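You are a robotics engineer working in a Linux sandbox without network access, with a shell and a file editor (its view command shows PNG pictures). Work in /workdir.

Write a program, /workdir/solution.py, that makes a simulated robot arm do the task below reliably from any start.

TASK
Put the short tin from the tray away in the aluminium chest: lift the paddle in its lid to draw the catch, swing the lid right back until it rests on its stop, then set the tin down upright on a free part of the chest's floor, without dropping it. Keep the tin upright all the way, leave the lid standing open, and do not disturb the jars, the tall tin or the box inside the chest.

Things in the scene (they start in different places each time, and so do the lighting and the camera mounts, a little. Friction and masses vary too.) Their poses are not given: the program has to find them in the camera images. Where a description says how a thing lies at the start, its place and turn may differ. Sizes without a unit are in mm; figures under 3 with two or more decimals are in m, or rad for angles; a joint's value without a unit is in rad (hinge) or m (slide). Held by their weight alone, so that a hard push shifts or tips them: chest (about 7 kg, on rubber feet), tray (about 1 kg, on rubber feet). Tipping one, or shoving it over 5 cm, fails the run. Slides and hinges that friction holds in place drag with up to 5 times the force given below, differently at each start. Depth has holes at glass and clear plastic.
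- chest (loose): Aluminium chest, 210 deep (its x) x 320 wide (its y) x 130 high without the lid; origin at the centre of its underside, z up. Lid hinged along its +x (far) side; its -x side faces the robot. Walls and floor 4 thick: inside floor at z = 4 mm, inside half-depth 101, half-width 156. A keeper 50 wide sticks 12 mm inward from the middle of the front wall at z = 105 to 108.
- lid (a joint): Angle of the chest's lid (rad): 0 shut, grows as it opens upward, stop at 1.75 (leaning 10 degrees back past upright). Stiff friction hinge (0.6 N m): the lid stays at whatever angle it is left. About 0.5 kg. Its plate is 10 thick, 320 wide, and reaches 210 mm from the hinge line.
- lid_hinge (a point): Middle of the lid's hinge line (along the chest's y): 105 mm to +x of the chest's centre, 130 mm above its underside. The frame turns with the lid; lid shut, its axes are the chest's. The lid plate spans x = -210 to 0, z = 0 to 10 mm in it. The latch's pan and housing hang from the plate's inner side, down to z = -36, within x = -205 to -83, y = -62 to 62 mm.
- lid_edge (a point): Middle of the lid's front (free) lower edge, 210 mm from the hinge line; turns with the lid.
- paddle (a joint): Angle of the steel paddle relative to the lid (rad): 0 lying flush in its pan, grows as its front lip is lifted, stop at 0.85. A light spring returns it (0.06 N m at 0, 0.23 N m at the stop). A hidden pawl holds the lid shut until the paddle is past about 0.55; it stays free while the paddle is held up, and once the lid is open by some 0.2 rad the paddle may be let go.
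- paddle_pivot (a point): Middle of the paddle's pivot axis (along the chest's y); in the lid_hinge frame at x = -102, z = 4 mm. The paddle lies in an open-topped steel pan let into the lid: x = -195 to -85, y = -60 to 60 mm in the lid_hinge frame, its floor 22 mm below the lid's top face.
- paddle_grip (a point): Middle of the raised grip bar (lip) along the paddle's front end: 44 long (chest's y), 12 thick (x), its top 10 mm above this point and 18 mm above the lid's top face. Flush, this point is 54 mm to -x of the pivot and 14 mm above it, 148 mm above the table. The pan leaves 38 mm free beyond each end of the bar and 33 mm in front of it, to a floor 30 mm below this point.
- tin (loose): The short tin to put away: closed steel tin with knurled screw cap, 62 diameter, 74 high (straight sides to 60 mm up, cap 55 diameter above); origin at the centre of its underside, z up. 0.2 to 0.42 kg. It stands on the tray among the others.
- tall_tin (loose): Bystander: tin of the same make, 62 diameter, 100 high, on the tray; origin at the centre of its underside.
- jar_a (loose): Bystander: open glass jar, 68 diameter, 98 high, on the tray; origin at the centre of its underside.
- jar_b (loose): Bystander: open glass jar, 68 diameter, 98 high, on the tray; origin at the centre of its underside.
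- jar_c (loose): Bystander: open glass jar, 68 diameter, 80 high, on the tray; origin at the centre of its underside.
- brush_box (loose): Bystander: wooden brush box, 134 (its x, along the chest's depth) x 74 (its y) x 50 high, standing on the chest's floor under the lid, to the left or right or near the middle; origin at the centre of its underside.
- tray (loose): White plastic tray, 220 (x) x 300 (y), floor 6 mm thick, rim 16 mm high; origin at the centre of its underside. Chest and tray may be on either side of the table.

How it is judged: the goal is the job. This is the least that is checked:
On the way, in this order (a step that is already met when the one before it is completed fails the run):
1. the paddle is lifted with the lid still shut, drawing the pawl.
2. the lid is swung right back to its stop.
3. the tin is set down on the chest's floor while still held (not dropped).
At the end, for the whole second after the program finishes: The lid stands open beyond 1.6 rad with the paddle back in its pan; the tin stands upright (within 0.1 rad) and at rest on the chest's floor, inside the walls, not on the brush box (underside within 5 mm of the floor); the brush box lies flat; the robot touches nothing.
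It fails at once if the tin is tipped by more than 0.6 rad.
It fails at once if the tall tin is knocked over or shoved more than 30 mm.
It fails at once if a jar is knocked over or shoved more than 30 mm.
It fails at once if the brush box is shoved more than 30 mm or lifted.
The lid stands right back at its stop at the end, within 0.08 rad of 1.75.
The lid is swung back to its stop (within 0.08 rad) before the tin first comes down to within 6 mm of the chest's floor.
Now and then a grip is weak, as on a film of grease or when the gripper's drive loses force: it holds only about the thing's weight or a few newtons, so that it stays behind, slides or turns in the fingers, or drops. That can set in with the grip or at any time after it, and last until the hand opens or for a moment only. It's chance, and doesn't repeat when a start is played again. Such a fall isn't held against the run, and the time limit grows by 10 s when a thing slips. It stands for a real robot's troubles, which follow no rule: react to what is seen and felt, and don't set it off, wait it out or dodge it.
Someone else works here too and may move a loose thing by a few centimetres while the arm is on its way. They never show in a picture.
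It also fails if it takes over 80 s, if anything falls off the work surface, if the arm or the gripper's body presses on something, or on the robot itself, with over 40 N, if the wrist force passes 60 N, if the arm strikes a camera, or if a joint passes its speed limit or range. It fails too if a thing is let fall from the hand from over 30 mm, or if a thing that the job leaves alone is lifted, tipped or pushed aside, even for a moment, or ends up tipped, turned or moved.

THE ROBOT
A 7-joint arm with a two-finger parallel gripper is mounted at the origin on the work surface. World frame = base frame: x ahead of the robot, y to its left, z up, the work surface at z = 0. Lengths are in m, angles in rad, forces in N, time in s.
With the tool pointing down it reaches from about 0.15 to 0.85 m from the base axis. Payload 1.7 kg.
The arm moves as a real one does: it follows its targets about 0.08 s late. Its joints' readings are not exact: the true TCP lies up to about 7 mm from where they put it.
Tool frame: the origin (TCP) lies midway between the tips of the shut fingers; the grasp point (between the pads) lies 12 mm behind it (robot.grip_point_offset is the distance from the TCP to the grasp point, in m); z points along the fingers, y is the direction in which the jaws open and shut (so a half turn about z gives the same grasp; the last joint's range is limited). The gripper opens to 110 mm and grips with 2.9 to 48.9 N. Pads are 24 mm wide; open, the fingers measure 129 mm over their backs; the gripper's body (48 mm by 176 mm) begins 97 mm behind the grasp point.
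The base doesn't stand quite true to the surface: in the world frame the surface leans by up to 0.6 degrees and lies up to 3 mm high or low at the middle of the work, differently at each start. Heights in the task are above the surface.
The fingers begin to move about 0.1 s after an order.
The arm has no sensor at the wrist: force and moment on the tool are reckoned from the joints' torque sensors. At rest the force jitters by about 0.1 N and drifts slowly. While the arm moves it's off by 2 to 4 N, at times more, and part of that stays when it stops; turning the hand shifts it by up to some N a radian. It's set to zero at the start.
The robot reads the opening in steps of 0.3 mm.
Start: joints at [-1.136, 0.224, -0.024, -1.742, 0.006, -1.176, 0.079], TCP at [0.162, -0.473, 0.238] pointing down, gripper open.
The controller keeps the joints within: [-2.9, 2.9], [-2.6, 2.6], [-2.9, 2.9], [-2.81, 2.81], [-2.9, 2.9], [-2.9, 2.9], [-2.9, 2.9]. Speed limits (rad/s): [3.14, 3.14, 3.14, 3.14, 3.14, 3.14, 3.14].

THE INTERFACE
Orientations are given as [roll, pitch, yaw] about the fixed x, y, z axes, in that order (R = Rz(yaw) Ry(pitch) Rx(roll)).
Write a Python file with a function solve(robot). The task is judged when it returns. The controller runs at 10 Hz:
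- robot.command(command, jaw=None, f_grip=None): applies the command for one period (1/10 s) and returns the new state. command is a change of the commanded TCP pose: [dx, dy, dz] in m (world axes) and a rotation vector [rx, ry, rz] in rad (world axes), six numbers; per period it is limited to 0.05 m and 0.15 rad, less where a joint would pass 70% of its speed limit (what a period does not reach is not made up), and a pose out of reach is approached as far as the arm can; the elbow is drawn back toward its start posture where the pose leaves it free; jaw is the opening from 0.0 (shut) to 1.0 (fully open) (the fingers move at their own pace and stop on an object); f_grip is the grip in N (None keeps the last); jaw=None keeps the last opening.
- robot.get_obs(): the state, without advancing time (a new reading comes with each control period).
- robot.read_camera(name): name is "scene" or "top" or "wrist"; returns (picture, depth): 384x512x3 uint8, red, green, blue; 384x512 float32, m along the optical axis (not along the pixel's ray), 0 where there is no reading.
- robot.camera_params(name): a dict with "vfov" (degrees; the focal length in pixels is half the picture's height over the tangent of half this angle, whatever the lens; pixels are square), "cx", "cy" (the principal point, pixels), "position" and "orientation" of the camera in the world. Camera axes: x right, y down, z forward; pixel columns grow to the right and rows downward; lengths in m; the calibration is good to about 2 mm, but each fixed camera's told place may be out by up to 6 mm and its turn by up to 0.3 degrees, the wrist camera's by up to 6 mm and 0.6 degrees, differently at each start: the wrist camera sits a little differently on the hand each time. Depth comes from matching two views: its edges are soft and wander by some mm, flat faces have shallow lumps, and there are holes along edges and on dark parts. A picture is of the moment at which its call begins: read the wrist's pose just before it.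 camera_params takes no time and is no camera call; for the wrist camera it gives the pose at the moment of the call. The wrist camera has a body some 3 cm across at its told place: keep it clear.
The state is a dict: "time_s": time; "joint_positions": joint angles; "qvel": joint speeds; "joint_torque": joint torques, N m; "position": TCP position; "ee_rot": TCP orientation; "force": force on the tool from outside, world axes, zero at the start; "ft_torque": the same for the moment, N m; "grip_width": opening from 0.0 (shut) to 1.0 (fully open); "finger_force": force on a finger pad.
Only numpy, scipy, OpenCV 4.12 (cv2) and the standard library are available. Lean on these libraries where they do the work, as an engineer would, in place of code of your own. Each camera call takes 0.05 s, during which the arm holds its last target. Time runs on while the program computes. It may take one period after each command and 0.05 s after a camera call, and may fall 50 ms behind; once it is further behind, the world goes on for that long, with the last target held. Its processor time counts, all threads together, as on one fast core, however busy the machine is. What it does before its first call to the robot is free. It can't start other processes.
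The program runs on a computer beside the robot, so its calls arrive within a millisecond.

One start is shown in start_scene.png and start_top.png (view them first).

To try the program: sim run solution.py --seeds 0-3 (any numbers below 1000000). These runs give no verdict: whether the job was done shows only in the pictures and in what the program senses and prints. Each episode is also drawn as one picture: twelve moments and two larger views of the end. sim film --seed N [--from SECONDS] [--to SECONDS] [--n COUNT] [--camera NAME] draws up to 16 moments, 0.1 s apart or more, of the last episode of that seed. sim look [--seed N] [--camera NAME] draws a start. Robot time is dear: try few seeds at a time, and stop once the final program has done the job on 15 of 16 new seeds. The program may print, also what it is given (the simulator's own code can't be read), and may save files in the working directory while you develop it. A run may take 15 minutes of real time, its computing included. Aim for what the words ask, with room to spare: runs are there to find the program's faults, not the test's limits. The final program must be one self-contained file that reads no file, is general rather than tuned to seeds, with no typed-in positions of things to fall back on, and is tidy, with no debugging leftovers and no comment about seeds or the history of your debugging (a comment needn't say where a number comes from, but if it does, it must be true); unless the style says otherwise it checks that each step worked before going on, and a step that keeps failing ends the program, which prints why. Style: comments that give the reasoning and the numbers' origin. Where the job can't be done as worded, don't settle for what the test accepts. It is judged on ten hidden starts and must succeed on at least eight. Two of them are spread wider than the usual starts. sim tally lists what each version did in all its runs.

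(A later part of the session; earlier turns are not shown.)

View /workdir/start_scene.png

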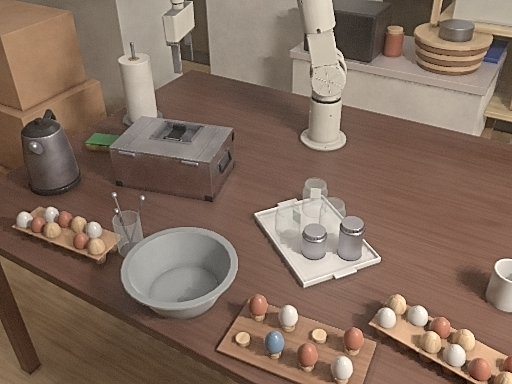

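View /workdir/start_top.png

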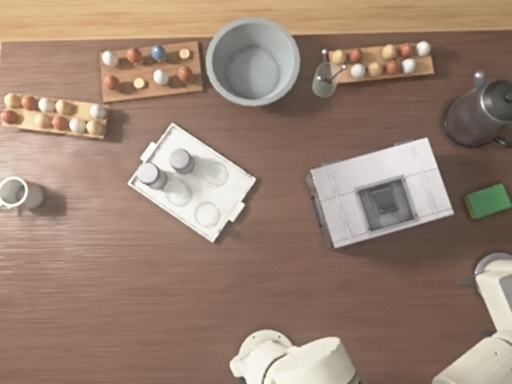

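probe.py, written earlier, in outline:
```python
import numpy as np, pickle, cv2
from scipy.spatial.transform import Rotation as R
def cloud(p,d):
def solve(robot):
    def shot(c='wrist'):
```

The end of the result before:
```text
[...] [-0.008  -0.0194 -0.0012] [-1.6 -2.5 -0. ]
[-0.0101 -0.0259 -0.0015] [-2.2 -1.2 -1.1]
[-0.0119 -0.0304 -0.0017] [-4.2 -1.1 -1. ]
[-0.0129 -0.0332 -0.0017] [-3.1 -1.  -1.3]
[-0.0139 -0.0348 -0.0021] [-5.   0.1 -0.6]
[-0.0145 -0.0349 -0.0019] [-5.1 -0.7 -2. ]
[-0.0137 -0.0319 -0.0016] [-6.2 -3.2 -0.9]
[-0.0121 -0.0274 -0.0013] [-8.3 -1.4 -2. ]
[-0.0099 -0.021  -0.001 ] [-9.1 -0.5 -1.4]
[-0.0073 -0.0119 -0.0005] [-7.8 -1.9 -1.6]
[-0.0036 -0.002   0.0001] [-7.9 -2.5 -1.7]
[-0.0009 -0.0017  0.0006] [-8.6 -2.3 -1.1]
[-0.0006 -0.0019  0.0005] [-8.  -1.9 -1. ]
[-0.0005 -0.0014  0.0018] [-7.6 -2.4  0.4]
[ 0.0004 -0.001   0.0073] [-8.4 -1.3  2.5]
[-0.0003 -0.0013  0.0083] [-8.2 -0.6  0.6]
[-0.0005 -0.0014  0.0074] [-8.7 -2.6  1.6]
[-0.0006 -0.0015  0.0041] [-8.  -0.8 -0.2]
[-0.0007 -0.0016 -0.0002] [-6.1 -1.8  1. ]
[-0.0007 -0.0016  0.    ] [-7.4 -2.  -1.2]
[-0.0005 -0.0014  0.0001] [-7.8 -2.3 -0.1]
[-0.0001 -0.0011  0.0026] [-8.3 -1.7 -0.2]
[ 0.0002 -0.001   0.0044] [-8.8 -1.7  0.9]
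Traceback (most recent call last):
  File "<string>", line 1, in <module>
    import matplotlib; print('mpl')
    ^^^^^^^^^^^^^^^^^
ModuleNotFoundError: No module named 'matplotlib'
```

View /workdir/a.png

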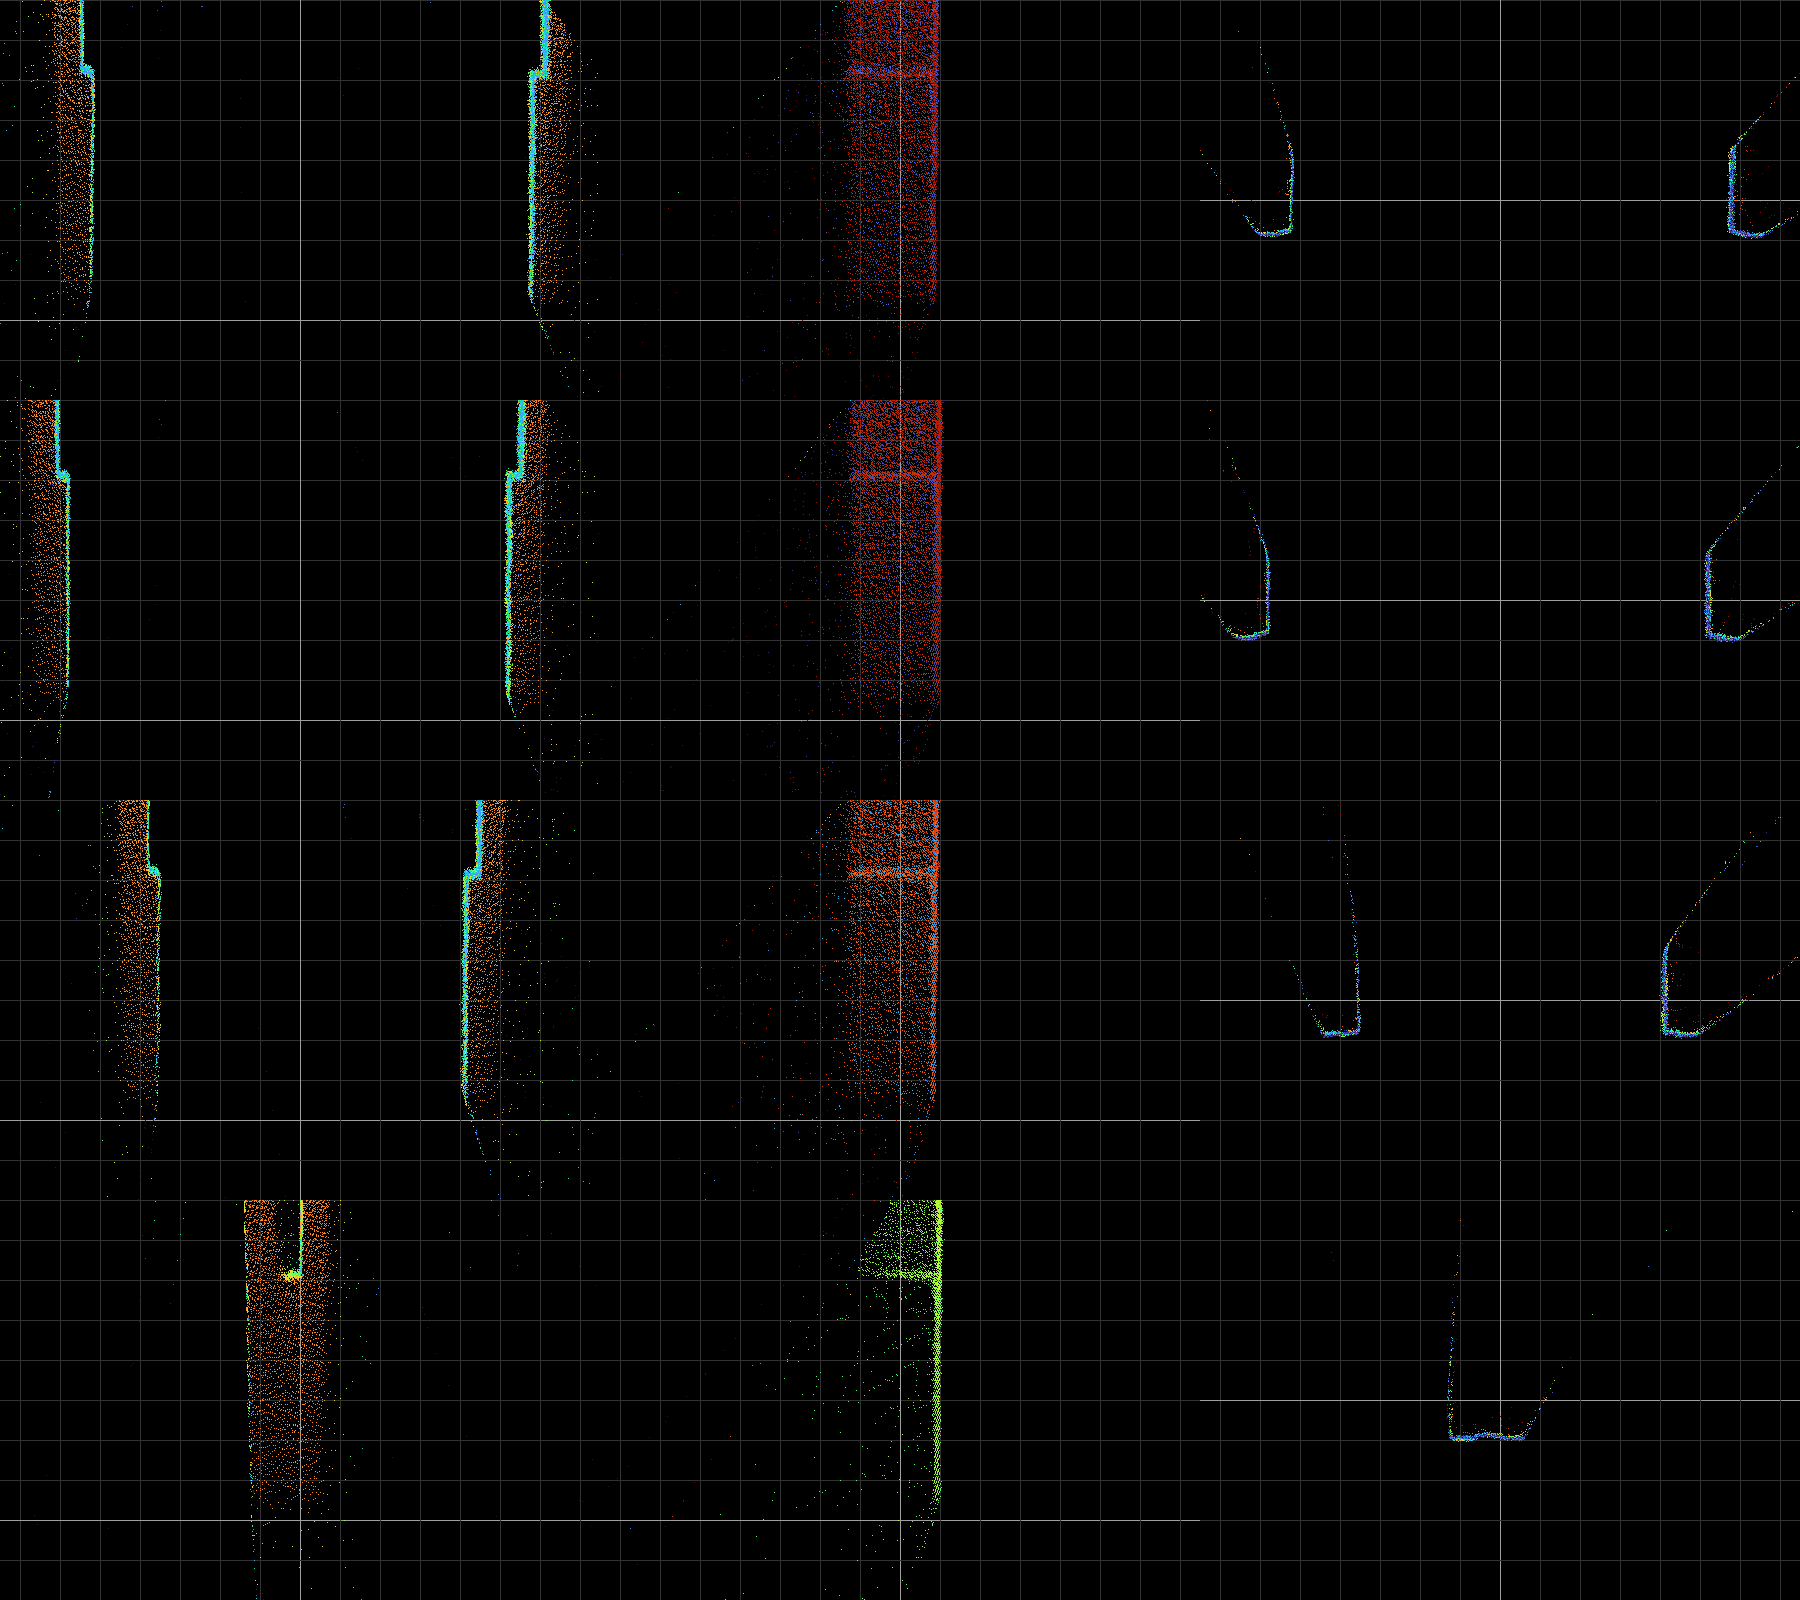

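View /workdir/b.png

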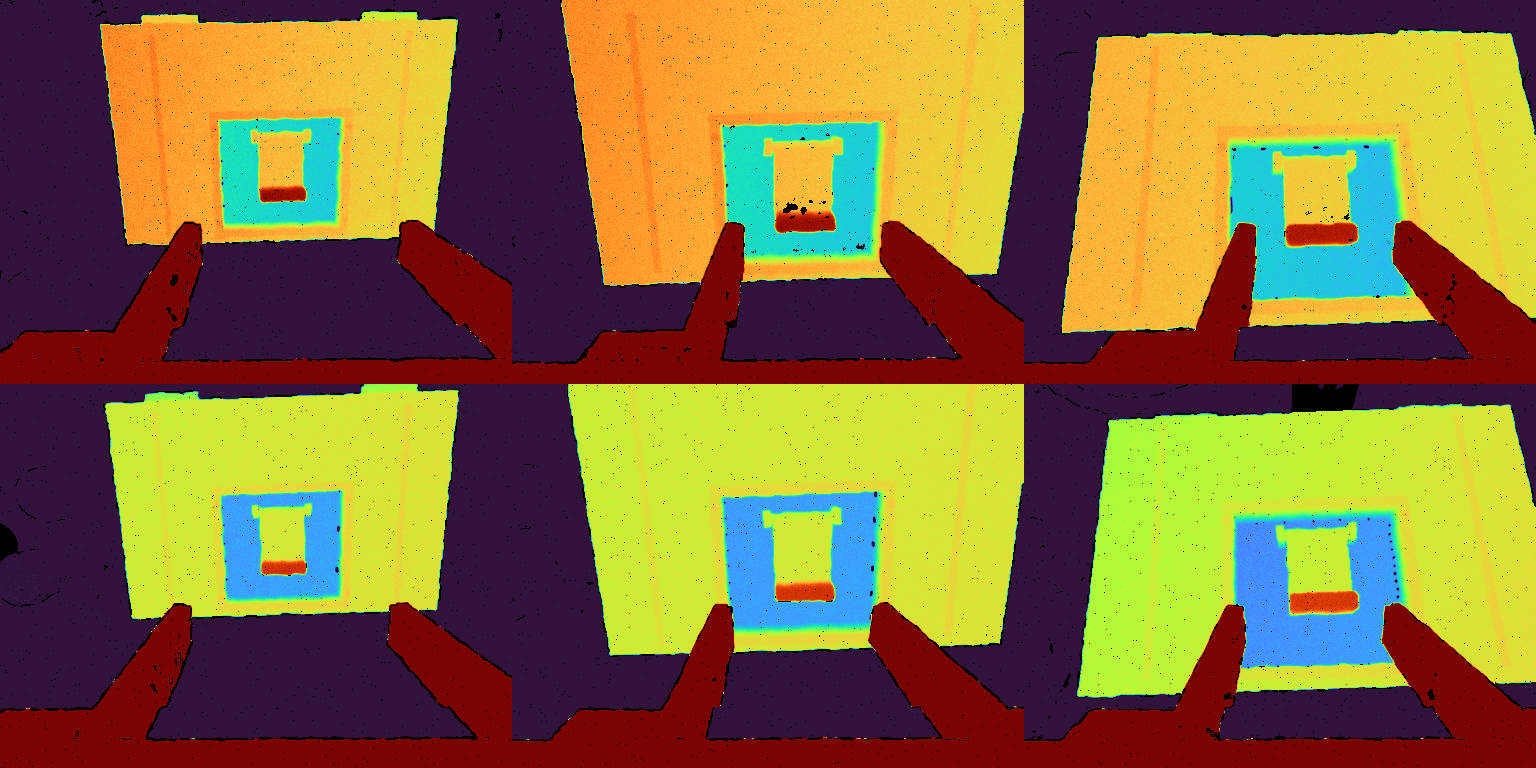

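```bash
cd /workdir; cat > v4.py <<'E'
import pickle,numpy as np,cv2
from probe import *
from scipy.optimize import least_squares
np.set_printoptions(suppress=True,precision=4,linewidth=150)
L,S=pickle.load(open('d/p_2973420.pkl','rb'));L1,S1=pickle.load(open('d/p_2900531.pkl','rb'))
def fk(q,d):
    p=np.zeros(3);r=R.identity()
    for i,(ax,sg) in enumerate(zip('zyzyzyz',[1,1,1,-1,1,-1,1])):
        p=p+r.apply(d[i]); r=r*R.from_euler(ax,sg*q[i])
    return p+r.apply(d[7]),r
O=[l[2] for l in (L+L1)[::8]]
s=least_squares(lambda x:np.r_[np.concatenate([fk(o['joint_positions'],x.reshape(8,3))[0]-o['position'] for o in O]),1e-4*x],np.zeros(24));print(s.x.reshape(8,3),abs(s.fun).max())
for i in range(8):
    D=pickle.load(open(f'd/s{i}.pkl','rb'));o=D['obs'];p,_,d=D['wrist']
    P=R.from_euler('xyz',o['ee_rot']).inv().apply(cloud(p,d)[d>0]-o['position'])*1e3; P=P[P[:,2]<20]
    F=P[(P[:,2]>-45)&(P[:,2]<-12)]; out=[]
    for sg in(-1,1):
        f=F[F[:,1]*sg>0]; x=np.percentile(f[:,0],85); y=np.median(f[(f[:,0]<x-2)&(f[:,0]>x-18)&(f[:,1]*sg<np.percentile(f[:,1]*sg,5)+3)][:,1]); y2=sg*np.percentile(f[:,1]*sg,5)
        g=P[(P[:,1]*sg>y*sg+.8)&(P[:,1]*sg<y*sg+2.3)&(P[:,0]<x-3)&(P[:,0]>x-18)&(abs(P[:,2]+58)<12)]
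        t=P[(P[:,1]*sg>0)&(abs(P[:,0]-x)<1.5)]
        b=P[(abs(P[:,1]-y)<.8)&(abs(P[:,2]+30)<15)]
        out+=[x,y,y2,np.median(g[:,2]),len(g),np.percentile(t[:,2],99.8),np.percentile(b[:,0],1)]
    print(np.round(out,1))
for z in range(-130,-70,5):
    f=P[(P[:,2]>z)&(P[:,2]<z+5)]
    if len(f):print(z,len(f),np.percentile(f[:,0],[2,98]),np.percentile(f[:,1],[1,99]))
print(R.from_euler('xyz',o['ee_rot']).inv().apply(p['position']-o['position']))
E
python3 v4.py
```

```text
[[ 0.      0.      0.1274]
 [ 0.      0.0353  0.1274]
 [-0.      0.0353  0.2432]
 [ 0.     -0.0346  0.2432]
 [-0.     -0.0346  0.2125]
 [ 0.     -0.0219  0.2125]
 [-0.     -0.0218  0.1637]
 [ 0.     -0.      0.1637]] 2.432099969145983e-05
[  8.6 -51.9 -51.7 -62.5 149.   -6.4 -14.3   8.4  58.   57.4 -61.3 155.   -4.2 -12.9]
[  9.5 -58.  -57.8 -61.5 194.   -5.4 -13.2   9.4  52.2  51.6 -61.1 151.   -4.3 -12.1]
[  7.8 -52.7 -52.5 -59.2 149.   -3.2 -14.1   6.7  57.1  56.6 -60.4 217.   -1.  -14.6]
[ 12.4 -53.5 -53.2 -63.3 153.   -6.5  -9.7  11.7  56.3  55.7 -62.7 181.   -6.2  -9.6]
[ 13.3 -53.5 -53.3 -56.1 138.   -1.4  -8.7  13.3  56.1  55.5 -56.2 183.    1.3  -8. ]
[ 16.4 -52.1 -51.9 -58.  149.   -2.4  -5.3  15.2  57.7  57.1 -58.3 186.   -1.5  -5.9]
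[ 11.3 -52.1 -51.8 -64.8 159.   -7.2 -10.5  11.4  57.9  57.4 -64.5 180.   -8.9  -9.9]
[ 11.5 -55.2 -54.9 -62.  138.   -5.7 -10.7  11.8  54.3  53.8 -62.2 174.   -3.8  -9.5]
-130 9297 [22.4639 24.3844] [-68.1764  23.4348]
-125 8671 [22.2875 24.1525] [-71.2699  26.8489]
-120 1013 [19.6809 23.2166] [-75.9948  29.4775]
-115 1412 [16.1265 19.9468] [-80.7714  19.926 ]
-110 1544 [12.9651 19.7185] [-83.249   29.2278]
-105 302 [ 8.1379 18.8553] [-86.2019  35.6554]
-100 362 [ 4.3274 15.0952] [-83.8446  43.7687]
-95 506 [ 0.7499 12.8626] [-91.5597  51.0075]
-90 720 [-2.4546 12.5246] [-75.0161  57.9392]
-85 1140 [-6.2465 12.874 ] [-66.3845  59.1593]
-80 1274 [-8.9849 12.8994] [-70.8325  62.2888]
-75 1133 [-9.5378 12.9009] [-68.4659  63.583 ]
[ 0.0712 -0.0224 -0.1794]
```

```bash
cd /workdir; cat > solution.py <<'E'
"""Open the latched chest and put the short tin away in it.

1. The top camera finds chest and tin roughly.  Whatever is touched is measured again from close
   by with the wrist camera, which is calibrated on the fingers: the arm's 7 mm error then cancels.
2. The hand pinches the ends of the paddle's bar, lifts the paddle and pulls the lid two thirds up.
3. The shut fingers push the lid the rest of the way from inside.  That needs no grip, less reach,
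   and less force (a longer lever), so the chest is less inclined to tip.
4. The tin is taken from above, watched while it is carried, and lowered until the floor is felt.

Units are m, rad, N and s.  Sizes are from the task's description unless marked as measured.
"""
from collections import namedtuple

import cv2
import numpy as np
from scipy.optimize import least_squares
from scipy.spatial.transform import Rotation

# Chest frame: origin under its middle, +x toward the hinge.  Lid frame: origin on the hinge.
CHEST_HALF = np.array([0.105, 0.160])
INSIDE_HALF = np.array([0.101, 0.156])
RIM_Z, FLOOR_Z, BOX_TOP_Z = 0.130, 0.004, 0.054
HINGE = np.array([0.105, 0.0, RIM_Z])
LID_THICK, LID_STOP = 0.010, 1.75
PIVOT = np.array([-0.102, 0.0, 0.004])       # in the lid frame
LEVER = np.array([-0.054, 0.0, 0.014])       # from the pivot to the bar, paddle flush
BAR_LENGTH, BAR_RISE = 0.044, 0.018          # rise: its top above the lid's top face
TIN_RADIUS, CAP_RADIUS, TIN_HEIGHT = 0.031, 0.0275, 0.074
TRAY_FLOOR_Z = 0.006

PERIOD, JAW_SPAN = 0.1, 0.110
FINGER_THICK, FINGER_HALF_WIDTH = 0.0095, 0.012     # (129 - 110) / 2 and 24 / 2
# Landmarks in the tool frame, measured in wrist depth pictures: the fingers' side that faces the
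# camera, and the step at which the pads end.
FINGER_SIDE_X, PAD_END_Z = 0.011, -0.059

PADDLE_LIFT = 0.80      # well past the pawl's 0.55, and 3 mm of travel short of the stop at 0.85
PULL_TO = 1.20          # the lid is pulled this far by the paddle
PUSH_LEAN = 0.65        # more would bring the hand into line with the forearm, a singular posture
PUSH_FROM = 1.00        # from here on the leaning fingers meet the lid tips first (sum > pi / 2)
PUSH_RADIUS = 0.190     # 20 mm inside the lid's edge
PUSH_SIDE = 0.095       # fingers 20 mm and more clear of the latch housing (|y| < 62)
GRASP_HEIGHT = 0.030    # tips above the tin's underside: 30 mm of straight side lie in the pads,
                        # and the gripper's body stays 13 mm above the chest's rim
TRIES = 4


class Failure(Exception):
    """A step can't be completed; the message says why."""


# ---------------------------------------------------------------- geometry

class Frame(namedtuple("Frame", "origin axes")):
    def world(self, points):
        return np.asarray(points) @ self.axes.T + self.origin

    def local(self, points):
        return (np.asarray(points) - self.origin) @ self.axes

    @property
    def yaw(self):
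        return np.arctan2(self.axes[1, 0], self.axes[0, 0])


def turn(axis, angle):
    return Rotation.from_euler(axis, angle).as_matrix()


def hand_axes(yaw, lean):
    """Fingers down, camera on the side that `yaw` points to, tips swung that way by `lean`."""
    return turn("xyz", [np.pi, -lean, yaw])


def bearing(point):
    return np.arctan2(point[1], point[0])


def lid_frame(chest, angle):
    return Frame(chest.world(HINGE), chest.axes @ turn("y", angle))


def bar_point(chest, lid, paddle):
    return lid_frame(chest, lid).world(PIVOT + turn("y", paddle) @ LEVER)


def rect_distance(xy, half):
    """Distance of points from a centred rectangle's outline, negative inside."""
    over = np.abs(xy) - half
    return np.linalg.norm(np.maximum(over, 0), axis=-1) + np.minimum(over.max(axis=-1), 0)


def ease(duration):
    """Share of a move done after each period, starting and ending at rest."""
    s = np.linspace(0, 1, max(int(np.ceil(duration / PERIOD)), 2) + 1)[1:]
    return s * s * (3 - 2 * s)


def fit_plane(points, bands):
    """(a, b, c) of z = ax + by + c, refitted to the points within ever narrower bands."""
    if len(points) < 50:
        raise Failure("a face that should be in view is not")
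    rows = np.c_[points[:, :2], np.ones(len(points))]
    plane = np.array([0, 0, np.median(points[:, 2])])
    for band in bands:
        near = np.abs(rows @ plane - points[:, 2]) < band
        plane = np.linalg.lstsq(rows[near], points[near, 2], rcond=None)[0]
    return plane


def height_over(plane, points):
    return points[..., 2] - points[..., :2] @ plane[:2] - plane[2]


def thin(points, cell=0.004):
    """The highest point of each cell of a level grid."""
    points = points[np.argsort(-points[:, 2])]
    cells = np.round(points[:, :2] / cell).astype(int) @ [1 << 16, 1]
    return points[np.unique(cells, return_index=True)[1]]


# ---------------------------------------------------------------- the arm

# World points (NaN without a reading), the camera's place, each pixel's ray, the pixels without
# a reading, and those that show the hand or are next to it.
View = namedtuple("View", "points eye rays holes hand")


class Arm:
    """Absolute moves, as (position, yaw, lean), on top of the robot's relative commands."""

    def __init__(self, robot):
        self.robot = robot
        self.obs = robot.get_obs()
        self.position, self.axes = self.tool
        self.yaw, self.lean = self.tool.yaw, 0.0
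        self.camera_shift = np.zeros(3)

    @property
    def tool(self):
        return Frame(np.array(self.obs["position"]), turn("xyz", self.obs["ee_rot"]))

    @property
    def force(self):
        return np.array(self.obs["force"])

    @property
    def opening(self):
        return self.obs["grip_width"] * JAW_SPAN

    def step(self, position, yaw=None, lean=None, opening=None, grip=None):
        self.yaw = self.yaw if yaw is None else yaw
        self.lean = self.lean if lean is None else lean
        axes = hand_axes(self.yaw, self.lean)
        spin = Rotation.from_matrix(axes @ self.axes.T).as_rotvec()
        jaw = None if opening is None else opening / JAW_SPAN
        self.obs = self.robot.command(np.r_[position - self.position, spin], jaw=jaw, f_grip=grip)
        self.position, self.axes = np.array(position), axes

    def hold(self, periods, **jaws):
        """Stand still and return the mean force.  The reading shifts by some 10 N with the
        posture (measured), so each contact is judged against such a fresh zero."""
        forces = []
        for _ in range(periods):
            self.step(self.position, **jaws)
            forces.append(self.force)
        return np.mean(forces, axis=0)

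    def path(self, goal, yaw=None, lean=None, speed=0.25):
        """Poses along a straight move.  The peak is 1.5 times the mean `speed`; the root keeps
        the acceleration of short moves under 1.5 m/s2."""
        start = np.r_[self.position, self.yaw, self.lean]
        end = np.r_[goal, self.yaw if yaw is None else yaw, self.lean if lean is None else lean]
        change = end - start
        length = np.linalg.norm(change[:3])
        duration = max(length / speed, 2 * np.sqrt(length), abs(change[3]), abs(change[4]) / 0.6)
        poses = start + ease(duration)[:, None] * change
        return [(pose[:3], pose[3], pose[4]) for pose in poses]

    def move(self, goal, yaw=None, lean=None, speed=0.25, opening=None, settle=True):
        for pose in self.path(goal, yaw, lean, speed):
            self.step(*pose, opening=opening)
        if settle:
            self.settle()

    def settle(self):
        """Come to rest in the free, and make up whatever the controller's limits cut off."""
        goal = self.position
        for _ in range(8):
            self.hold(2)
            twist = Rotation.from_matrix(self.axes @ self.tool.axes.T).magnitude()
            if np.linalg.norm(self.tool.origin - goal) < 0.002 and twist < 0.01:
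                return
            self.hold(1)
            self.position, self.axes = self.tool
            self.step(goal)
        raise Failure(f"the arm can't reach {np.round(goal, 3)}")

    def guarded_move(self, goal, speed, limit=10.0):
        """Move unless something resists by `limit` (the reading is off by up to 4 N in motion)."""
        zero = self.force
        for pose in self.path(goal, speed=speed):
            self.step(*pose)
            if np.linalg.norm(self.force - zero) > limit:
                return False
        return True

    def set_jaws(self, opening, grip=None):
        """Order an opening, wait until the fingers have stopped, and return the opening reached."""
        self.hold(2, opening=opening, grip=grip)
        for _ in range(12):
            before = self.opening
            self.hold(1)
            if abs(self.opening - before) < 0.0005:
                break
        return self.opening

    def look(self, camera="wrist", stride=1):
        params = self.robot.camera_params(camera)
        self.obs = self.robot.get_obs()
        depth = self.robot.read_camera(camera)[1]
        focal = depth.shape[0] / 2 / np.tan(np.radians(params["vfov"]) / 2)
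        v, u = np.mgrid[:depth.shape[0]:stride, :depth.shape[1]:stride]
        depth = depth[::stride, ::stride]
        rays = np.dstack([(u - params["cx"]) / focal, (v - params["cy"]) / focal, np.ones(u.shape)])
        rays = rays @ turn("xyz", params["orientation"]).T
        eye = np.array(params["position"])
        holes = depth <= 0
        hand = np.zeros_like(holes)
        if camera == "wrist":
            eye += self.tool.axes @ self.camera_shift
        points = eye + rays * np.where(holes, np.nan, depth)[..., None]
        if camera == "wrist":
            x, _, z = np.moveaxis(self.tool.local(points), -1, 0)
            hand = morph((z < 0.003) & (np.abs(x) < 0.035), cv2.MORPH_DILATE, 9)
        return View(points, eye, rays, holes, hand)

    def calibrate_camera(self):
        """Find the wrist camera's mounting error from where it shows the open fingers."""
        points = self.tool.local(self.look().points).reshape(-1, 3)
        seen = []
        for side in (-1, 1):
            x, out, z = (points[(points[:, 1] * side > 0) & (points[:, 2] < 0)] * [1, side, 1]).T
            pad = (z > -0.045) & (z < -0.012)        # clear of the pad's ends at any error
            if pad.sum() < 100:
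                raise Failure("the wrist camera doesn't show the fingers")
            edge = np.percentile(x[pad], 85)         # the side facing the camera
            inner = (x < edge - 0.003) & (x > edge - 0.018)
            face = np.median(out[pad & inner & (out < np.percentile(out[pad], 5) + 0.003)])
            # The pad stands 3 mm proud of the finger (measured): take the middle of that step.
            end = inner & (np.abs(out - face - 0.0015) < 0.0008) & (np.abs(z - PAD_END_Z) < 0.012)
            seen.append([edge, face * side, np.median(z[end]) if end.sum() > 10 else PAD_END_Z])
        self.camera_shift = np.array([FINGER_SIDE_X, 0, PAD_END_Z]) - np.mean(seen, axis=0)


# ---------------------------------------------------------------- seeing

def morph(mask, operation, size):
    kernel = cv2.getStructuringElement(cv2.MORPH_ELLIPSE, (size, size))
    return cv2.morphologyEx(mask.astype(np.uint8), operation, kernel).astype(bool)


def solid(mask, size=3):
    """The mask without the thin fringes that soft depth edges add to it."""
    return mask & morph(morph(mask, cv2.MORPH_CLOSE, 3), cv2.MORPH_OPEN, size)


def patches(mask, least):
    """The connected parts of a mask with at least `least` pixels, largest first."""
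    _, labels, stats, _ = cv2.connectedComponentsWithStats(solid(mask).astype(np.uint8))
    areas = stats[1:, cv2.CC_STAT_AREA]
    return [labels == k + 1 for k in np.argsort(-areas) if areas[k] >= least]


def overview(arm):
    """The top camera's points, with z as the height above the work surface fitted to them."""
    points = arm.look("top").points
    sample = points[::4, ::4]
    surface = fit_plane(sample[np.abs(sample[..., 2]) < 0.03], (0.02, 0.008, 0.004))
    return np.dstack([points[..., :2], height_over(surface, points)])


def chest_from_lid(points, mask):
    """The chest's frame from the patch that has its shut lid's size, or None."""
    for patch in patches(mask, 1500):
        rect = cv2.minAreaRect(points[patch][:, :2].astype(np.float32))
        if np.abs(np.sort(rect[1]) - 2 * CHEST_HALF).max() < 0.04:
            corners = cv2.boxPoints(rect)
            depthwise = min(np.diff(corners[:3], axis=0), key=np.linalg.norm)
            depthwise *= np.sign(depthwise @ rect[0])        # the hinge is on the far side
            base = np.median(points[patch][:, 2]) - RIM_Z - LID_THICK
            return Frame(np.r_[rect[0], base], turn("z", bearing(depthwise)))
    return None


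def lid_angle(view, chest):
    """The lid's angle, from the plain strips of its plate to both sides of the latch."""
    x, y, z = (chest.local(view.points[~view.hand]) - HINGE).T
    radius, angle = np.hypot(x, z), np.arctan2(z, -x)
    strip = (np.abs(np.abs(y) - 0.11) < 0.03) & (np.abs(radius - 0.14) < 0.05)
    strip &= (angle > -0.05) & (angle < 2.0)
    if strip.sum() < 200:
        raise Failure("the lid is not in view")
    seen = np.median(angle[strip])
    eye = chest.local(view.eye) - HINGE
    from_outside = np.arctan2(eye[2], -eye[0]) > seen        # only the inner face meets the hinge
    return seen - from_outside * LID_THICK / np.median(radius[strip])


def find_bar(view, chest, lid):
    """The flush paddle's grip point: the bar is all that stands 18 mm proud of the lid."""
    frame = lid_frame(chest, lid)
    local = frame.local(view.points)
    over = ~view.hand & (rect_distance(local[..., :2] + [CHEST_HALF[0], 0], CHEST_HALF) < -0.01)
    face = fit_plane(local[over][::5], (0.012, 0.005, 0.002))
    for patch in patches(over & (np.abs(height_over(face, local) - BAR_RISE) < 0.004), 100):
        low, high = np.percentile(local[patch][:, :2], [2, 98], axis=0)
        if abs(high[1] - low[1] - BAR_LENGTH) < 0.008:
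            middle = (low + high) / 2
            above_face = (PIVOT + LEVER)[2] - LID_THICK
            return frame.world(np.r_[middle, face @ np.r_[middle, 1] + above_face])
    return None


def refit_chest(view, chest):
    """The open chest's frame, fitted to the floor and to the walls above keeper and handles."""
    local = chest.local(view.points[~view.hand])
    outline = rect_distance(local[:, :2], INSIDE_HALF)
    floor = local[(outline < -0.02) & (np.abs(local[:, 2] - FLOOR_Z) < 0.015), 2]
    if len(floor) < 500:
        raise Failure("the chest's floor is not in view")
    rise = np.median(floor) - FLOOR_Z
    walls = local[(np.abs(outline) < 0.045) & (np.abs(local[:, 2] - rise - 0.121) < 0.007)][::3]

    def moved(change):
        return Frame(np.r_[change[:2], rise], turn("z", change[2]))

    def misfit(change):     # the weak pull to no change settles what the walls in view leave open
        return np.r_[rect_distance(moved(change).local(walls)[:, :2], INSIDE_HALF), 0.3 * change]

    change = least_squares(misfit, np.zeros(3), loss="soft_l1", f_scale=0.001).x
    return Frame(chest.world(moved(change).origin), chest.axes @ moved(change).axes)


def chest_contents(view, chest):
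    """Points on top of the brush box."""
    local = chest.local(view.points)
    inside = ~view.hand & (rect_distance(local[..., :2], INSIDE_HALF) < -0.007)
    return thin(view.points[solid(inside & (np.abs(local[..., 2] - BOX_TOP_Z) < 0.012), 9)])


def chest_outline(chest):
    """Points along the rim, the keeper, and the open lid's top edge and latch housing."""
    def loop(x0, x1, half_y, z):
        corners = np.array([[x0, -half_y, z], [x1, -half_y, z], [x1, half_y, z], [x0, half_y, z]])
        return np.linspace(corners, np.roll(corners, 1, axis=0), 25).reshape(-1, 3)

    lid = lid_frame(chest, LID_STOP)
    return thin(np.vstack([chest.world(loop(-0.103, 0.103, 0.158, RIM_Z)),
                           chest.world(loop(-0.101, -0.089, 0.025, 0.108)),
                           lid.world(loop(-0.210, 0.0, 0.160, LID_THICK)),
                           lid.world(loop(-0.205, -0.083, 0.062, -0.036))]))


def find_caps(points, mask, least):
    """Middles of the flat, filled, cap-sized discs in a mask, the best match first."""
    found = []
    for patch in patches(mask, least):
        top = points[patch]
        level = np.percentile(top[:, 2], 70)
        xy = top[top[:, 2] > level - 0.005, :2]
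        middle, radius = cv2.minEnclosingCircle((xy * 1000).astype(np.float32))
        middle, radius = np.array(middle) / 1000, radius / 1000
        if abs(radius - CAP_RADIUS) > 0.007:
            continue
        # Rims of cups are hollow, eggs domed, and the tall tin's flank has its cap above it.
        core = points[np.linalg.norm(points[..., :2] - middle, axis=-1) < 0.020, 2]
        flat = np.mean(np.abs(core - level) < 0.005) if len(core) > least / 4 else 0
        if flat > 0.8:
            found.append((1 - flat + abs(radius / CAP_RADIUS - 1), np.r_[middle, np.median(core)]))
    return [cap for _, cap in sorted(found, key=lambda item: item[0])]


def find_cap_near(view, cap):
    """The tin's cap in a wrist view, within 80 mm of where it was, or None."""
    offset = view.points - cap
    near = (np.linalg.norm(offset[..., :2], axis=-1) < 0.11) & (np.abs(offset[..., 2]) < 0.013)
    return next(iter(find_caps(view.points, near & ~view.hand, 500)), None)


def neighbours(view, cap):
    """Points on what stands around the tin, from a view straight above it.

    Glass gives holes.  From above the tin, a jar's outline on the tin's side is its foot, so the
    holes' rays are cut with the level the tin stands on, and given the tall jars' 98 mm.
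    """
    ground = cap[2] - TIN_HEIGHT
    rays = view.rays[morph(view.holes & ~view.hand, cv2.MORPH_OPEN, 9)]
    glass = view.eye + rays * ((ground - view.eye[2]) / rays[:, 2:]) + [0, 0, 0.098]
    opaque = view.points[solid(~view.hand & (view.points[..., 2] > ground + 0.02), 5)]
    points = np.vstack([glass, opaque])
    distance = np.linalg.norm(points[:, :2] - cap[:2], axis=1)
    return thin(points[(distance > TIN_RADIUS + 0.006) & (distance < 0.14)])


def tin_in_hand(arm):
    """How far the tin's underside hangs below the finger tips, and its tilt; None if it's gone."""
    local = arm.tool.local(arm.look(stride=3).points)
    cap = local[(np.linalg.norm(local[..., :2], axis=-1) < 0.021)
                & (np.abs(local[..., 2] + 0.030) < 0.035)]
    if len(cap) < 60:
        return None
    plane = fit_plane(cap, (0.010, 0.003))
    return plane[2] + TIN_HEIGHT, np.arctan(np.hypot(*plane[:2]))


# ---------------------------------------------------------------- room for the hand

def hand_clearance(obstacles, tcp, yaw, opening):
    """Least level gap between obstacle points and the upright hand coming straight down to tcp."""
    # Each part: middle and half sizes in the tool's x and y, and its underside above the tips.
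    parts = [((0, 0), (FINGER_HALF_WIDTH, opening / 2 + FINGER_THICK), 0.0),
             ((0, 0), (0.024, 0.088), 0.108),                # body
             ((0.045, -0.022), (0.045, 0.020), 0.160),       # out to the camera's told place
             ((0, 0), (0.050, 0.050), 0.180),                # flange, estimated from pictures
             ((0, 0), (0.085, 0.085), 0.280)]                # wrist joint, likewise
    local = Frame(tcp, hand_axes(yaw, 0)).local(obstacles)
    return min(rect_distance(local[-local[:, 2] > underside - 0.006, :2] - middle, half)
               .min(initial=1.0) for middle, half, underside in parts)


def plan_grasp(obstacles, tcp, yaw_now):
    """Yaw and opening that leave most room, both to the neighbours and to the tin itself."""
    def room(yaw, opening):
        return min(hand_clearance(obstacles, tcp, yaw, opening), 2 * (opening / 2 - TIN_RADIUS))

    # Within 2.2 rad of the bearing the last joint stays well inside its 2.9 rad.
    options = [(bearing(tcp) + change, opening) for change in np.arange(-2.2, 2.21, 0.1)
               for opening in (0.072, 0.080, 0.088)]
    best = max(options, key=lambda option: room(*option) - 0.003 * abs(option[0] - yaw_now))
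    if room(*best) < 0.002:
        raise Failure("there is no room for the fingers beside the tin")
    return best


RELEASE_OPENING = 2 * TIN_RADIUS + 0.014


def place_clearance(obstacles, spot, yaw):
    tin_gap = np.linalg.norm(obstacles[:, :2] - spot[:2], axis=1).min() - TIN_RADIUS
    return min(tin_gap, hand_clearance(obstacles, spot + [0, 0, GRASP_HEIGHT], yaw, RELEASE_OPENING))


def plan_place(chest, contents):
    """The spot on the chest's floor and the yaw that leave most room for tin and hand."""
    obstacles = np.vstack([thin(contents, 0.006), chest_outline(chest)])
    spots = [chest.world([x, y, FLOOR_Z]) for x in (-0.035, -0.015)
             for y in np.arange(-0.11, 0.111, 0.005)]
    spots = [spot for spot in spots
             if np.linalg.norm(contents[:, :2] - spot[:2], axis=1).min() > TIN_RADIUS]
    options = [(spot, yaw) for spot in spots for yaw in chest.yaw + np.linspace(-1.5, 1.5, 7)
               if abs(yaw - bearing(spot)) < 2.2]
    # More than 35 mm is of no further use: then the least turn of the wrist decides.
    spot, yaw = max(options, key=lambda option: min(place_clearance(obstacles, *option), 0.035)
                    - 0.002 * abs(option[1] - bearing(option[0])))
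    room = place_clearance(obstacles, spot, yaw)
    if room < 0.005:
        raise Failure("no part of the chest's floor is free")
    return spot, yaw, room


# ---------------------------------------------------------------- opening the chest

def report(arm, text):
    print(f"{arm.obs['time_s']:5.1f} s  {text}")


def locate_chest(arm):
    """Find the shut chest from the top, then measure its outline with the wrist camera."""
    for _ in range(TRIES):
        points = overview(arm)
        rough = chest_from_lid(points, np.abs(points[..., 2] - RIM_Z - LID_THICK) < 0.010)
        if rough is not None:
            return measure_chest(arm, rough)
    raise Failure("the top camera shows no shut chest")


def measure_chest(arm, chest):
    # From 0.32 up the lid fills two thirds of the picture, which leaves room for a shift.
    for height in (0.32, 0.38):
        arm.move(chest.world([-0.03, 0, height]), chest.yaw, 0.0)
        view = arm.look()
        level = ~view.hand & (np.abs(view.points[..., 2] - RIM_Z - LID_THICK) < 0.025)
        face = fit_plane(view.points[level][::10], (0.012, 0.005, 0.002))
        seen = chest_from_lid(view.points, level & (np.abs(height_over(face, view.points)) < 0.003))
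        if seen is not None:
            return seen
    raise Failure("the wrist camera shows no shut chest")


def pull_lean(chest, lid):
    """The hand's lean on the bar.  It turns with the lid at half its rate, and the bar pivots
    between the pads for the rest.  A near chest allows less forward lean (the wrist would
    straighten), a far one less backward lean (reach)."""
    return np.interp(np.linalg.norm(chest.origin[:2]), [0.48, 0.70], [0.25, 0.60]) - lid / 2


def bar_pose(chest, lid, paddle, back=0.0):
    """The hand's pose with the tips 14 mm past the bar's middle (the pan's floor is 30 mm past
    it), or drawn `back` from there."""
    lean = pull_lean(chest, lid)
    fingers = hand_axes(chest.yaw, lean)[:, 2]
    return bar_point(chest, lid, paddle) + (0.014 - back) * fingers, chest.yaw, lean


BAR_OPENING = 0.072     # puts each finger in the middle of the 38 mm beside the bar
BAR_STANDOFF = 0.060


def pull_lid(arm, chest, lid):
    """Pinch the bar, lift the paddle, pull the lid up, let go and draw back."""
    if arm.guarded_move(bar_pose(chest, lid, 0)[0], speed=0.07):
        zero = arm.hold(2)
        width = arm.set_jaws(0.0, grip=20.0)
        if abs(width - BAR_LENGTH) < 0.004:
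            # The bar has to pivot in the pads, so the grip stays light until it bears the lid.
            stages = [(lid, s * PADDLE_LIFT, 20.0) for s in ease(1.4)]
            stages += [(lid + s * (PULL_TO - lid), PADDLE_LIFT, 45.0)
                       for s in ease(0.6 + 2.4 * (PULL_TO - lid))]
            give = np.zeros(3)
            for angle, paddle, grip in stages:
                position, yaw, lean = bar_pose(chest, angle, paddle)
                arm.step(position + give, yaw, lean, grip=grip)
                load = arm.force - zero
                print("DBG", round(angle, 2), round(paddle, 2), (load @ lid_frame(chest, angle).axes).round(1), round(arm.opening, 4), round(arm.obs["finger_force"], 1))
                if np.linalg.norm(load) > 42 or arm.opening < width - 0.003:
                    report(arm, f"pull broken off at {np.linalg.norm(load):.0f} N")
                    break
        arm.set_jaws(BAR_OPENING)
    arm.move(arm.position - BAR_STANDOFF * arm.axes[:, 2])


def unlatch_and_raise(arm, chest):
    """Bring the lid up far enough to be pushed.  Returns the chest's frame and the lid's angle."""
    lid = 0.0
    for _ in range(TRIES + 1):
        arm.move(*bar_pose(chest, lid, 0, BAR_STANDOFF), opening=BAR_OPENING)
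        bar = find_bar(arm.look(), chest, lid)
        shift = None if bar is None else bar - bar_point(chest, lid, 0)
        print("DBG shift", shift)
        if shift is None or (lid < 0.05 and np.linalg.norm(shift[:2]) > 0.012):
            report(arm, "the bar is not where it should be")
            if lid < 0.05:
                chest = measure_chest(arm, chest)
            continue
        chest = Frame(chest.origin + shift, chest.axes)
        arm.move(*bar_pose(chest, lid, 0, 0.04), settle=False)
        pull_lid(arm, chest, lid)
        lid = lid_angle(arm.look(), chest)
        report(arm, f"lid pulled to {lid:.2f} rad")
        if lid > PUSH_FROM:
            return chest, lid
    raise Failure("the lid doesn't come up by its paddle")


def push_point(chest, lid, side, gap=0.0):
    """The TCP that puts the shut fingers' leading corner `gap` from the lid's inner face."""
    corner = FINGER_SIDE_X * hand_axes(chest.yaw, PUSH_LEAN)[:, 0]
    return lid_frame(chest, lid).world([-PUSH_RADIUS, side, -gap]) - corner


def push_to_stop(arm, chest, lid):
    """Go round the lid's edge and push from inside until the stop is felt."""
    side = np.copysign(PUSH_SIDE, chest.local(np.zeros(3))[1])      # the side nearer the base
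    entry = push_point(chest, lid, side, gap=0.035)
    over_edge = lid_frame(chest, lid).world([-0.21, 0, LID_THICK])[2] + 0.035
    fingers = hand_axes(chest.yaw, PUSH_LEAN)[:, 2]
    arm.move(np.r_[arm.position[:2], max(over_edge, arm.position[2])], settle=False)
    arm.move(entry + fingers * (over_edge - entry[2]) / fingers[2], lean=PUSH_LEAN, opening=0.0,
             settle=False)
    arm.move(entry)
    for _ in range(TRIES):
        zero = arm.hold(1)
        near = max(LID_STOP - 0.09, lid - 0.03)
        start = lid - 0.15
        angles = np.r_[start + ease(0.5 + 2.5 * (near - start)) * (near - start),
                       np.arange(near, LID_STOP + 0.03, 0.006)]
        for angle in angles:
            arm.step(push_point(chest, angle, side))
            load = (arm.force - zero) @ lid_frame(chest, angle).axes
            print("DBG push", round(angle, 3), load.round(1), (arm.tool.origin - arm.position).round(4))
            if np.linalg.norm(load) > 28:
                break
        arm.move(push_point(chest, angle - 0.15, side))
        lid = lid_angle(arm.look(), chest)
        report(arm, f"lid pushed to {lid:.3f} rad")
        if lid > LID_STOP - 0.04:
            return
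    raise Failure("the lid doesn't go back to its stop")


def survey_chest(arm, chest):
    """Look into the open chest.  Returns its frame and the points on the brush box."""
    arm.move(chest.world([-0.03, 0, 0.29]), chest.yaw, 0.0, opening=JAW_SPAN)
    view = arm.look()
    chest = refit_chest(view, chest)
    contents = chest_contents(view, chest)
    if len(contents) < 200:         # a third of the box's top, in 4 mm cells
        raise Failure("the brush box is not to be seen in the chest")
    return chest, contents


# ---------------------------------------------------------------- moving the tin

def locate_tin(arm):
    """The short tin's cap as the top camera shows it; the tall tin's is 26 mm higher."""
    points = overview(arm)
    caps = find_caps(points, np.abs(points[..., 2] - TRAY_FLOOR_Z - TIN_HEIGHT) < 0.011, 120)
    return caps[0] if caps else None


def in_front_of_lid(chest, start, goal):
    """Waypoints to `goal` that keep the hand (0.1 in radius) off the open lid (from x = 0.085)."""
    ends = chest.local([start, goal])
    line = np.linspace(*ends, 30)
    if not np.any((line[:, 0] > -0.01) & (np.abs(line[:, 1]) < CHEST_HALF[1] + 0.11)):
        return [goal]
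    return [chest.world([-0.02, y, ends[1, 2]]) for x, y, _ in ends if x > -0.01] + [goal]


def grasp_tin(arm, chest, cap):
    """Close the fingers on the tin.  Returns where its cap is and whether the grasp worked."""
    # The camera goes straight above the tin, 0.44 up: the fingers then hide nothing near it.
    yaw = bearing(cap)
    camera = arm.tool.local(arm.robot.camera_params("wrist")["position"])
    above = np.r_[cap[:2], 0.44] - hand_axes(yaw, 0) @ camera
    for point in in_front_of_lid(chest, arm.position, above):
        arm.move(point, yaw, 0.0, opening=JAW_SPAN, settle=False)
    arm.settle()
    view = arm.look()
    seen = find_cap_near(view, cap)
    if seen is None or np.linalg.norm(seen[:2] - cap[:2]) > 0.025:
        return seen, False
    cap = seen
    reach = np.array([0, 0, GRASP_HEIGHT - TIN_HEIGHT])
    obstacles = np.vstack([neighbours(view, cap), chest_outline(chest)])
    yaw, opening = plan_grasp(obstacles, cap + reach, yaw)
    print("DBG grasp", cap, yaw, opening, hand_clearance(obstacles, cap + reach, yaw, opening))
    arm.move(cap + [0, 0, 0.12], yaw, opening=opening, settle=False)
    # Look again on the way down, last just above the cap, in case the tin has been moved.
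    for height in (0.050, 0.015):
        arm.move(cap + [0, 0, height])
        seen = find_cap_near(arm.look(), cap)
        print("DBG cap", seen)
        if seen is None or np.linalg.norm(seen[:2] - cap[:2]) > 0.010:
            return (cap if seen is None else seen), False
        cap = seen
    if not arm.guarded_move(cap + reach, speed=0.06):
        return cap, False
    return cap, abs(arm.set_jaws(0.0, grip=40.0) - 2 * TIN_RADIUS) < 0.004


def carry(arm, goal, yaw=None, speed=0.2):
    """Move with the tin, watching it.  Returns False as soon as it slides or turns."""
    poses = arm.path(goal, yaw, speed=speed)
    for count, pose in enumerate(poses, 1):
        arm.step(*pose)
        if count % 2 == 0 or count == len(poses):
            held = tin_in_hand(arm)
            print("DBG carry", round(arm.obs["time_s"], 2), held and np.round(held, 4), round(arm.opening, 4), round(arm.obs["finger_force"], 1), arm.force.round(1))
            if held is None or held[0] > GRASP_HEIGHT + 0.006 or held[1] > 0.1:
                return False
    return True


def set_down(arm, ground):
    """Lower the tin until the level `ground` is felt, and let go."""
    held = tin_in_hand(arm)
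    hang = held[0]
    arm.guarded_move(np.r_[arm.position[:2], ground + hang + 0.010], speed=0.12)
    arm.hold(1)
    zero = arm.hold(1)
    while arm.position[2] > ground + hang - 0.010 and arm.force[2] - zero[2] < 9:
        arm.step(arm.position - [0, 0, 0.001])
        print("DBG down", round(arm.position[2] - ground - hang, 4), (arm.force - zero).round(1))
    arm.set_jaws(RELEASE_OPENING)


def rise(arm, height=0.26):
    arm.move(np.r_[arm.position[:2], height], settle=False)


def put_tin_away(arm, chest, contents, cap):
    spot, yaw, room = plan_place(chest, contents)
    print("DBG place", chest.local(spot), yaw - chest.yaw, room)
    for _ in range(TRIES):
        cap, held = grasp_tin(arm, chest, cap)
        if not held:
            rise(arm)
            continue
        level = chest.origin[2] + RIM_Z + GRASP_HEIGHT + 0.025
        carry(arm, np.r_[arm.position[:2], level])
        for point in in_front_of_lid(chest, arm.position, np.r_[spot[:2], level]):
            carry(arm, point, yaw)
        arm.settle()
        view = arm.look()
        print("DBG refit", chest.local(refit_chest(view, chest).origin))
        set_down(arm, spot[2])
        rise(arm)
        arm.settle()
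        print("DBG end", find_cap_near(arm.look(), spot + [0, 0, TIN_HEIGHT]), spot)
        return


def solve(robot):
    cv2.setNumThreads(1)        # processor time counts over all threads
    arm = Arm(robot)
    try:
        arm.calibrate_camera()
        cap = locate_tin(arm)
        chest, lid = unlatch_and_raise(arm, locate_chest(arm))
        push_to_stop(arm, chest, lid)
        c0 = chest
        chest, contents = survey_chest(arm, chest)
        print("DBG chest", c0.origin, c0.yaw, c0.local(chest.origin), chest.yaw - c0.yaw)
        put_tin_away(arm, chest, contents, cap)
    except Failure as reason:
        report(arm, f"giving up: {reason}")
E
cat > wrap.txt <<'E'

_solve = solve
def solve(robot):
    import pickle
    L=[];S=[]
    class W:
        def __getattr__(s,k): return getattr(robot,k)
        def command(s,c,jaw=None,f_grip=None):
            o=robot.command(c,jaw=jaw,f_grip=f_grip); L.append(o); return o
        def read_camera(s,n):
            p=robot.camera_params(n);o=robot.get_obs();r=robot.read_camera(n);S.append((n,o,p)+tuple(r));return r
    key=int(robot.camera_params('top')['position'][0]*1e7)
    try: _solve(W())
    finally:
        q=np.array([o['joint_positions'] for o in L])
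        print('key',key,'qmax',abs(q).max(0).round(2),'q6min',abs(q[:,5]).min().round(2),'q4min',abs(q[:,3]).min().round(2))
        pickle.dump((L,S),open('d/r_%d.pkl'%key,'wb'))
E
cat > off.py <<'E'
import pickle,time,numpy as np, solution as s
np.set_printoptions(suppress=True,precision=4)
class Rb:
    def __init__(s,D): s.D=D
    def get_obs(s): return s.D['obs']
    def camera_params(s,n): return s.D[n][0]
    def read_camera(s,n): return s.D[n][1:]
if __name__=='__main__':
  for i in range(8):
    t=time.process_time();a=s.Arm(Rb(pickle.load(open(f'd/s{i}.pkl','rb')))); a.calibrate_camera(); P=s.overview(a)
    c=s.chest_from_lid(P,abs(P[...,2]-.14)<.01)
    print(a.camera_shift,c.origin,round(c.yaw,3),s.find_caps(P,abs(P[...,2]-.08)<.011,120),round(time.process_time()-t,2))
E
python3 off.py && cat solution.py wrap.txt > dev.py && sim run dev.py --seeds 0-1
```

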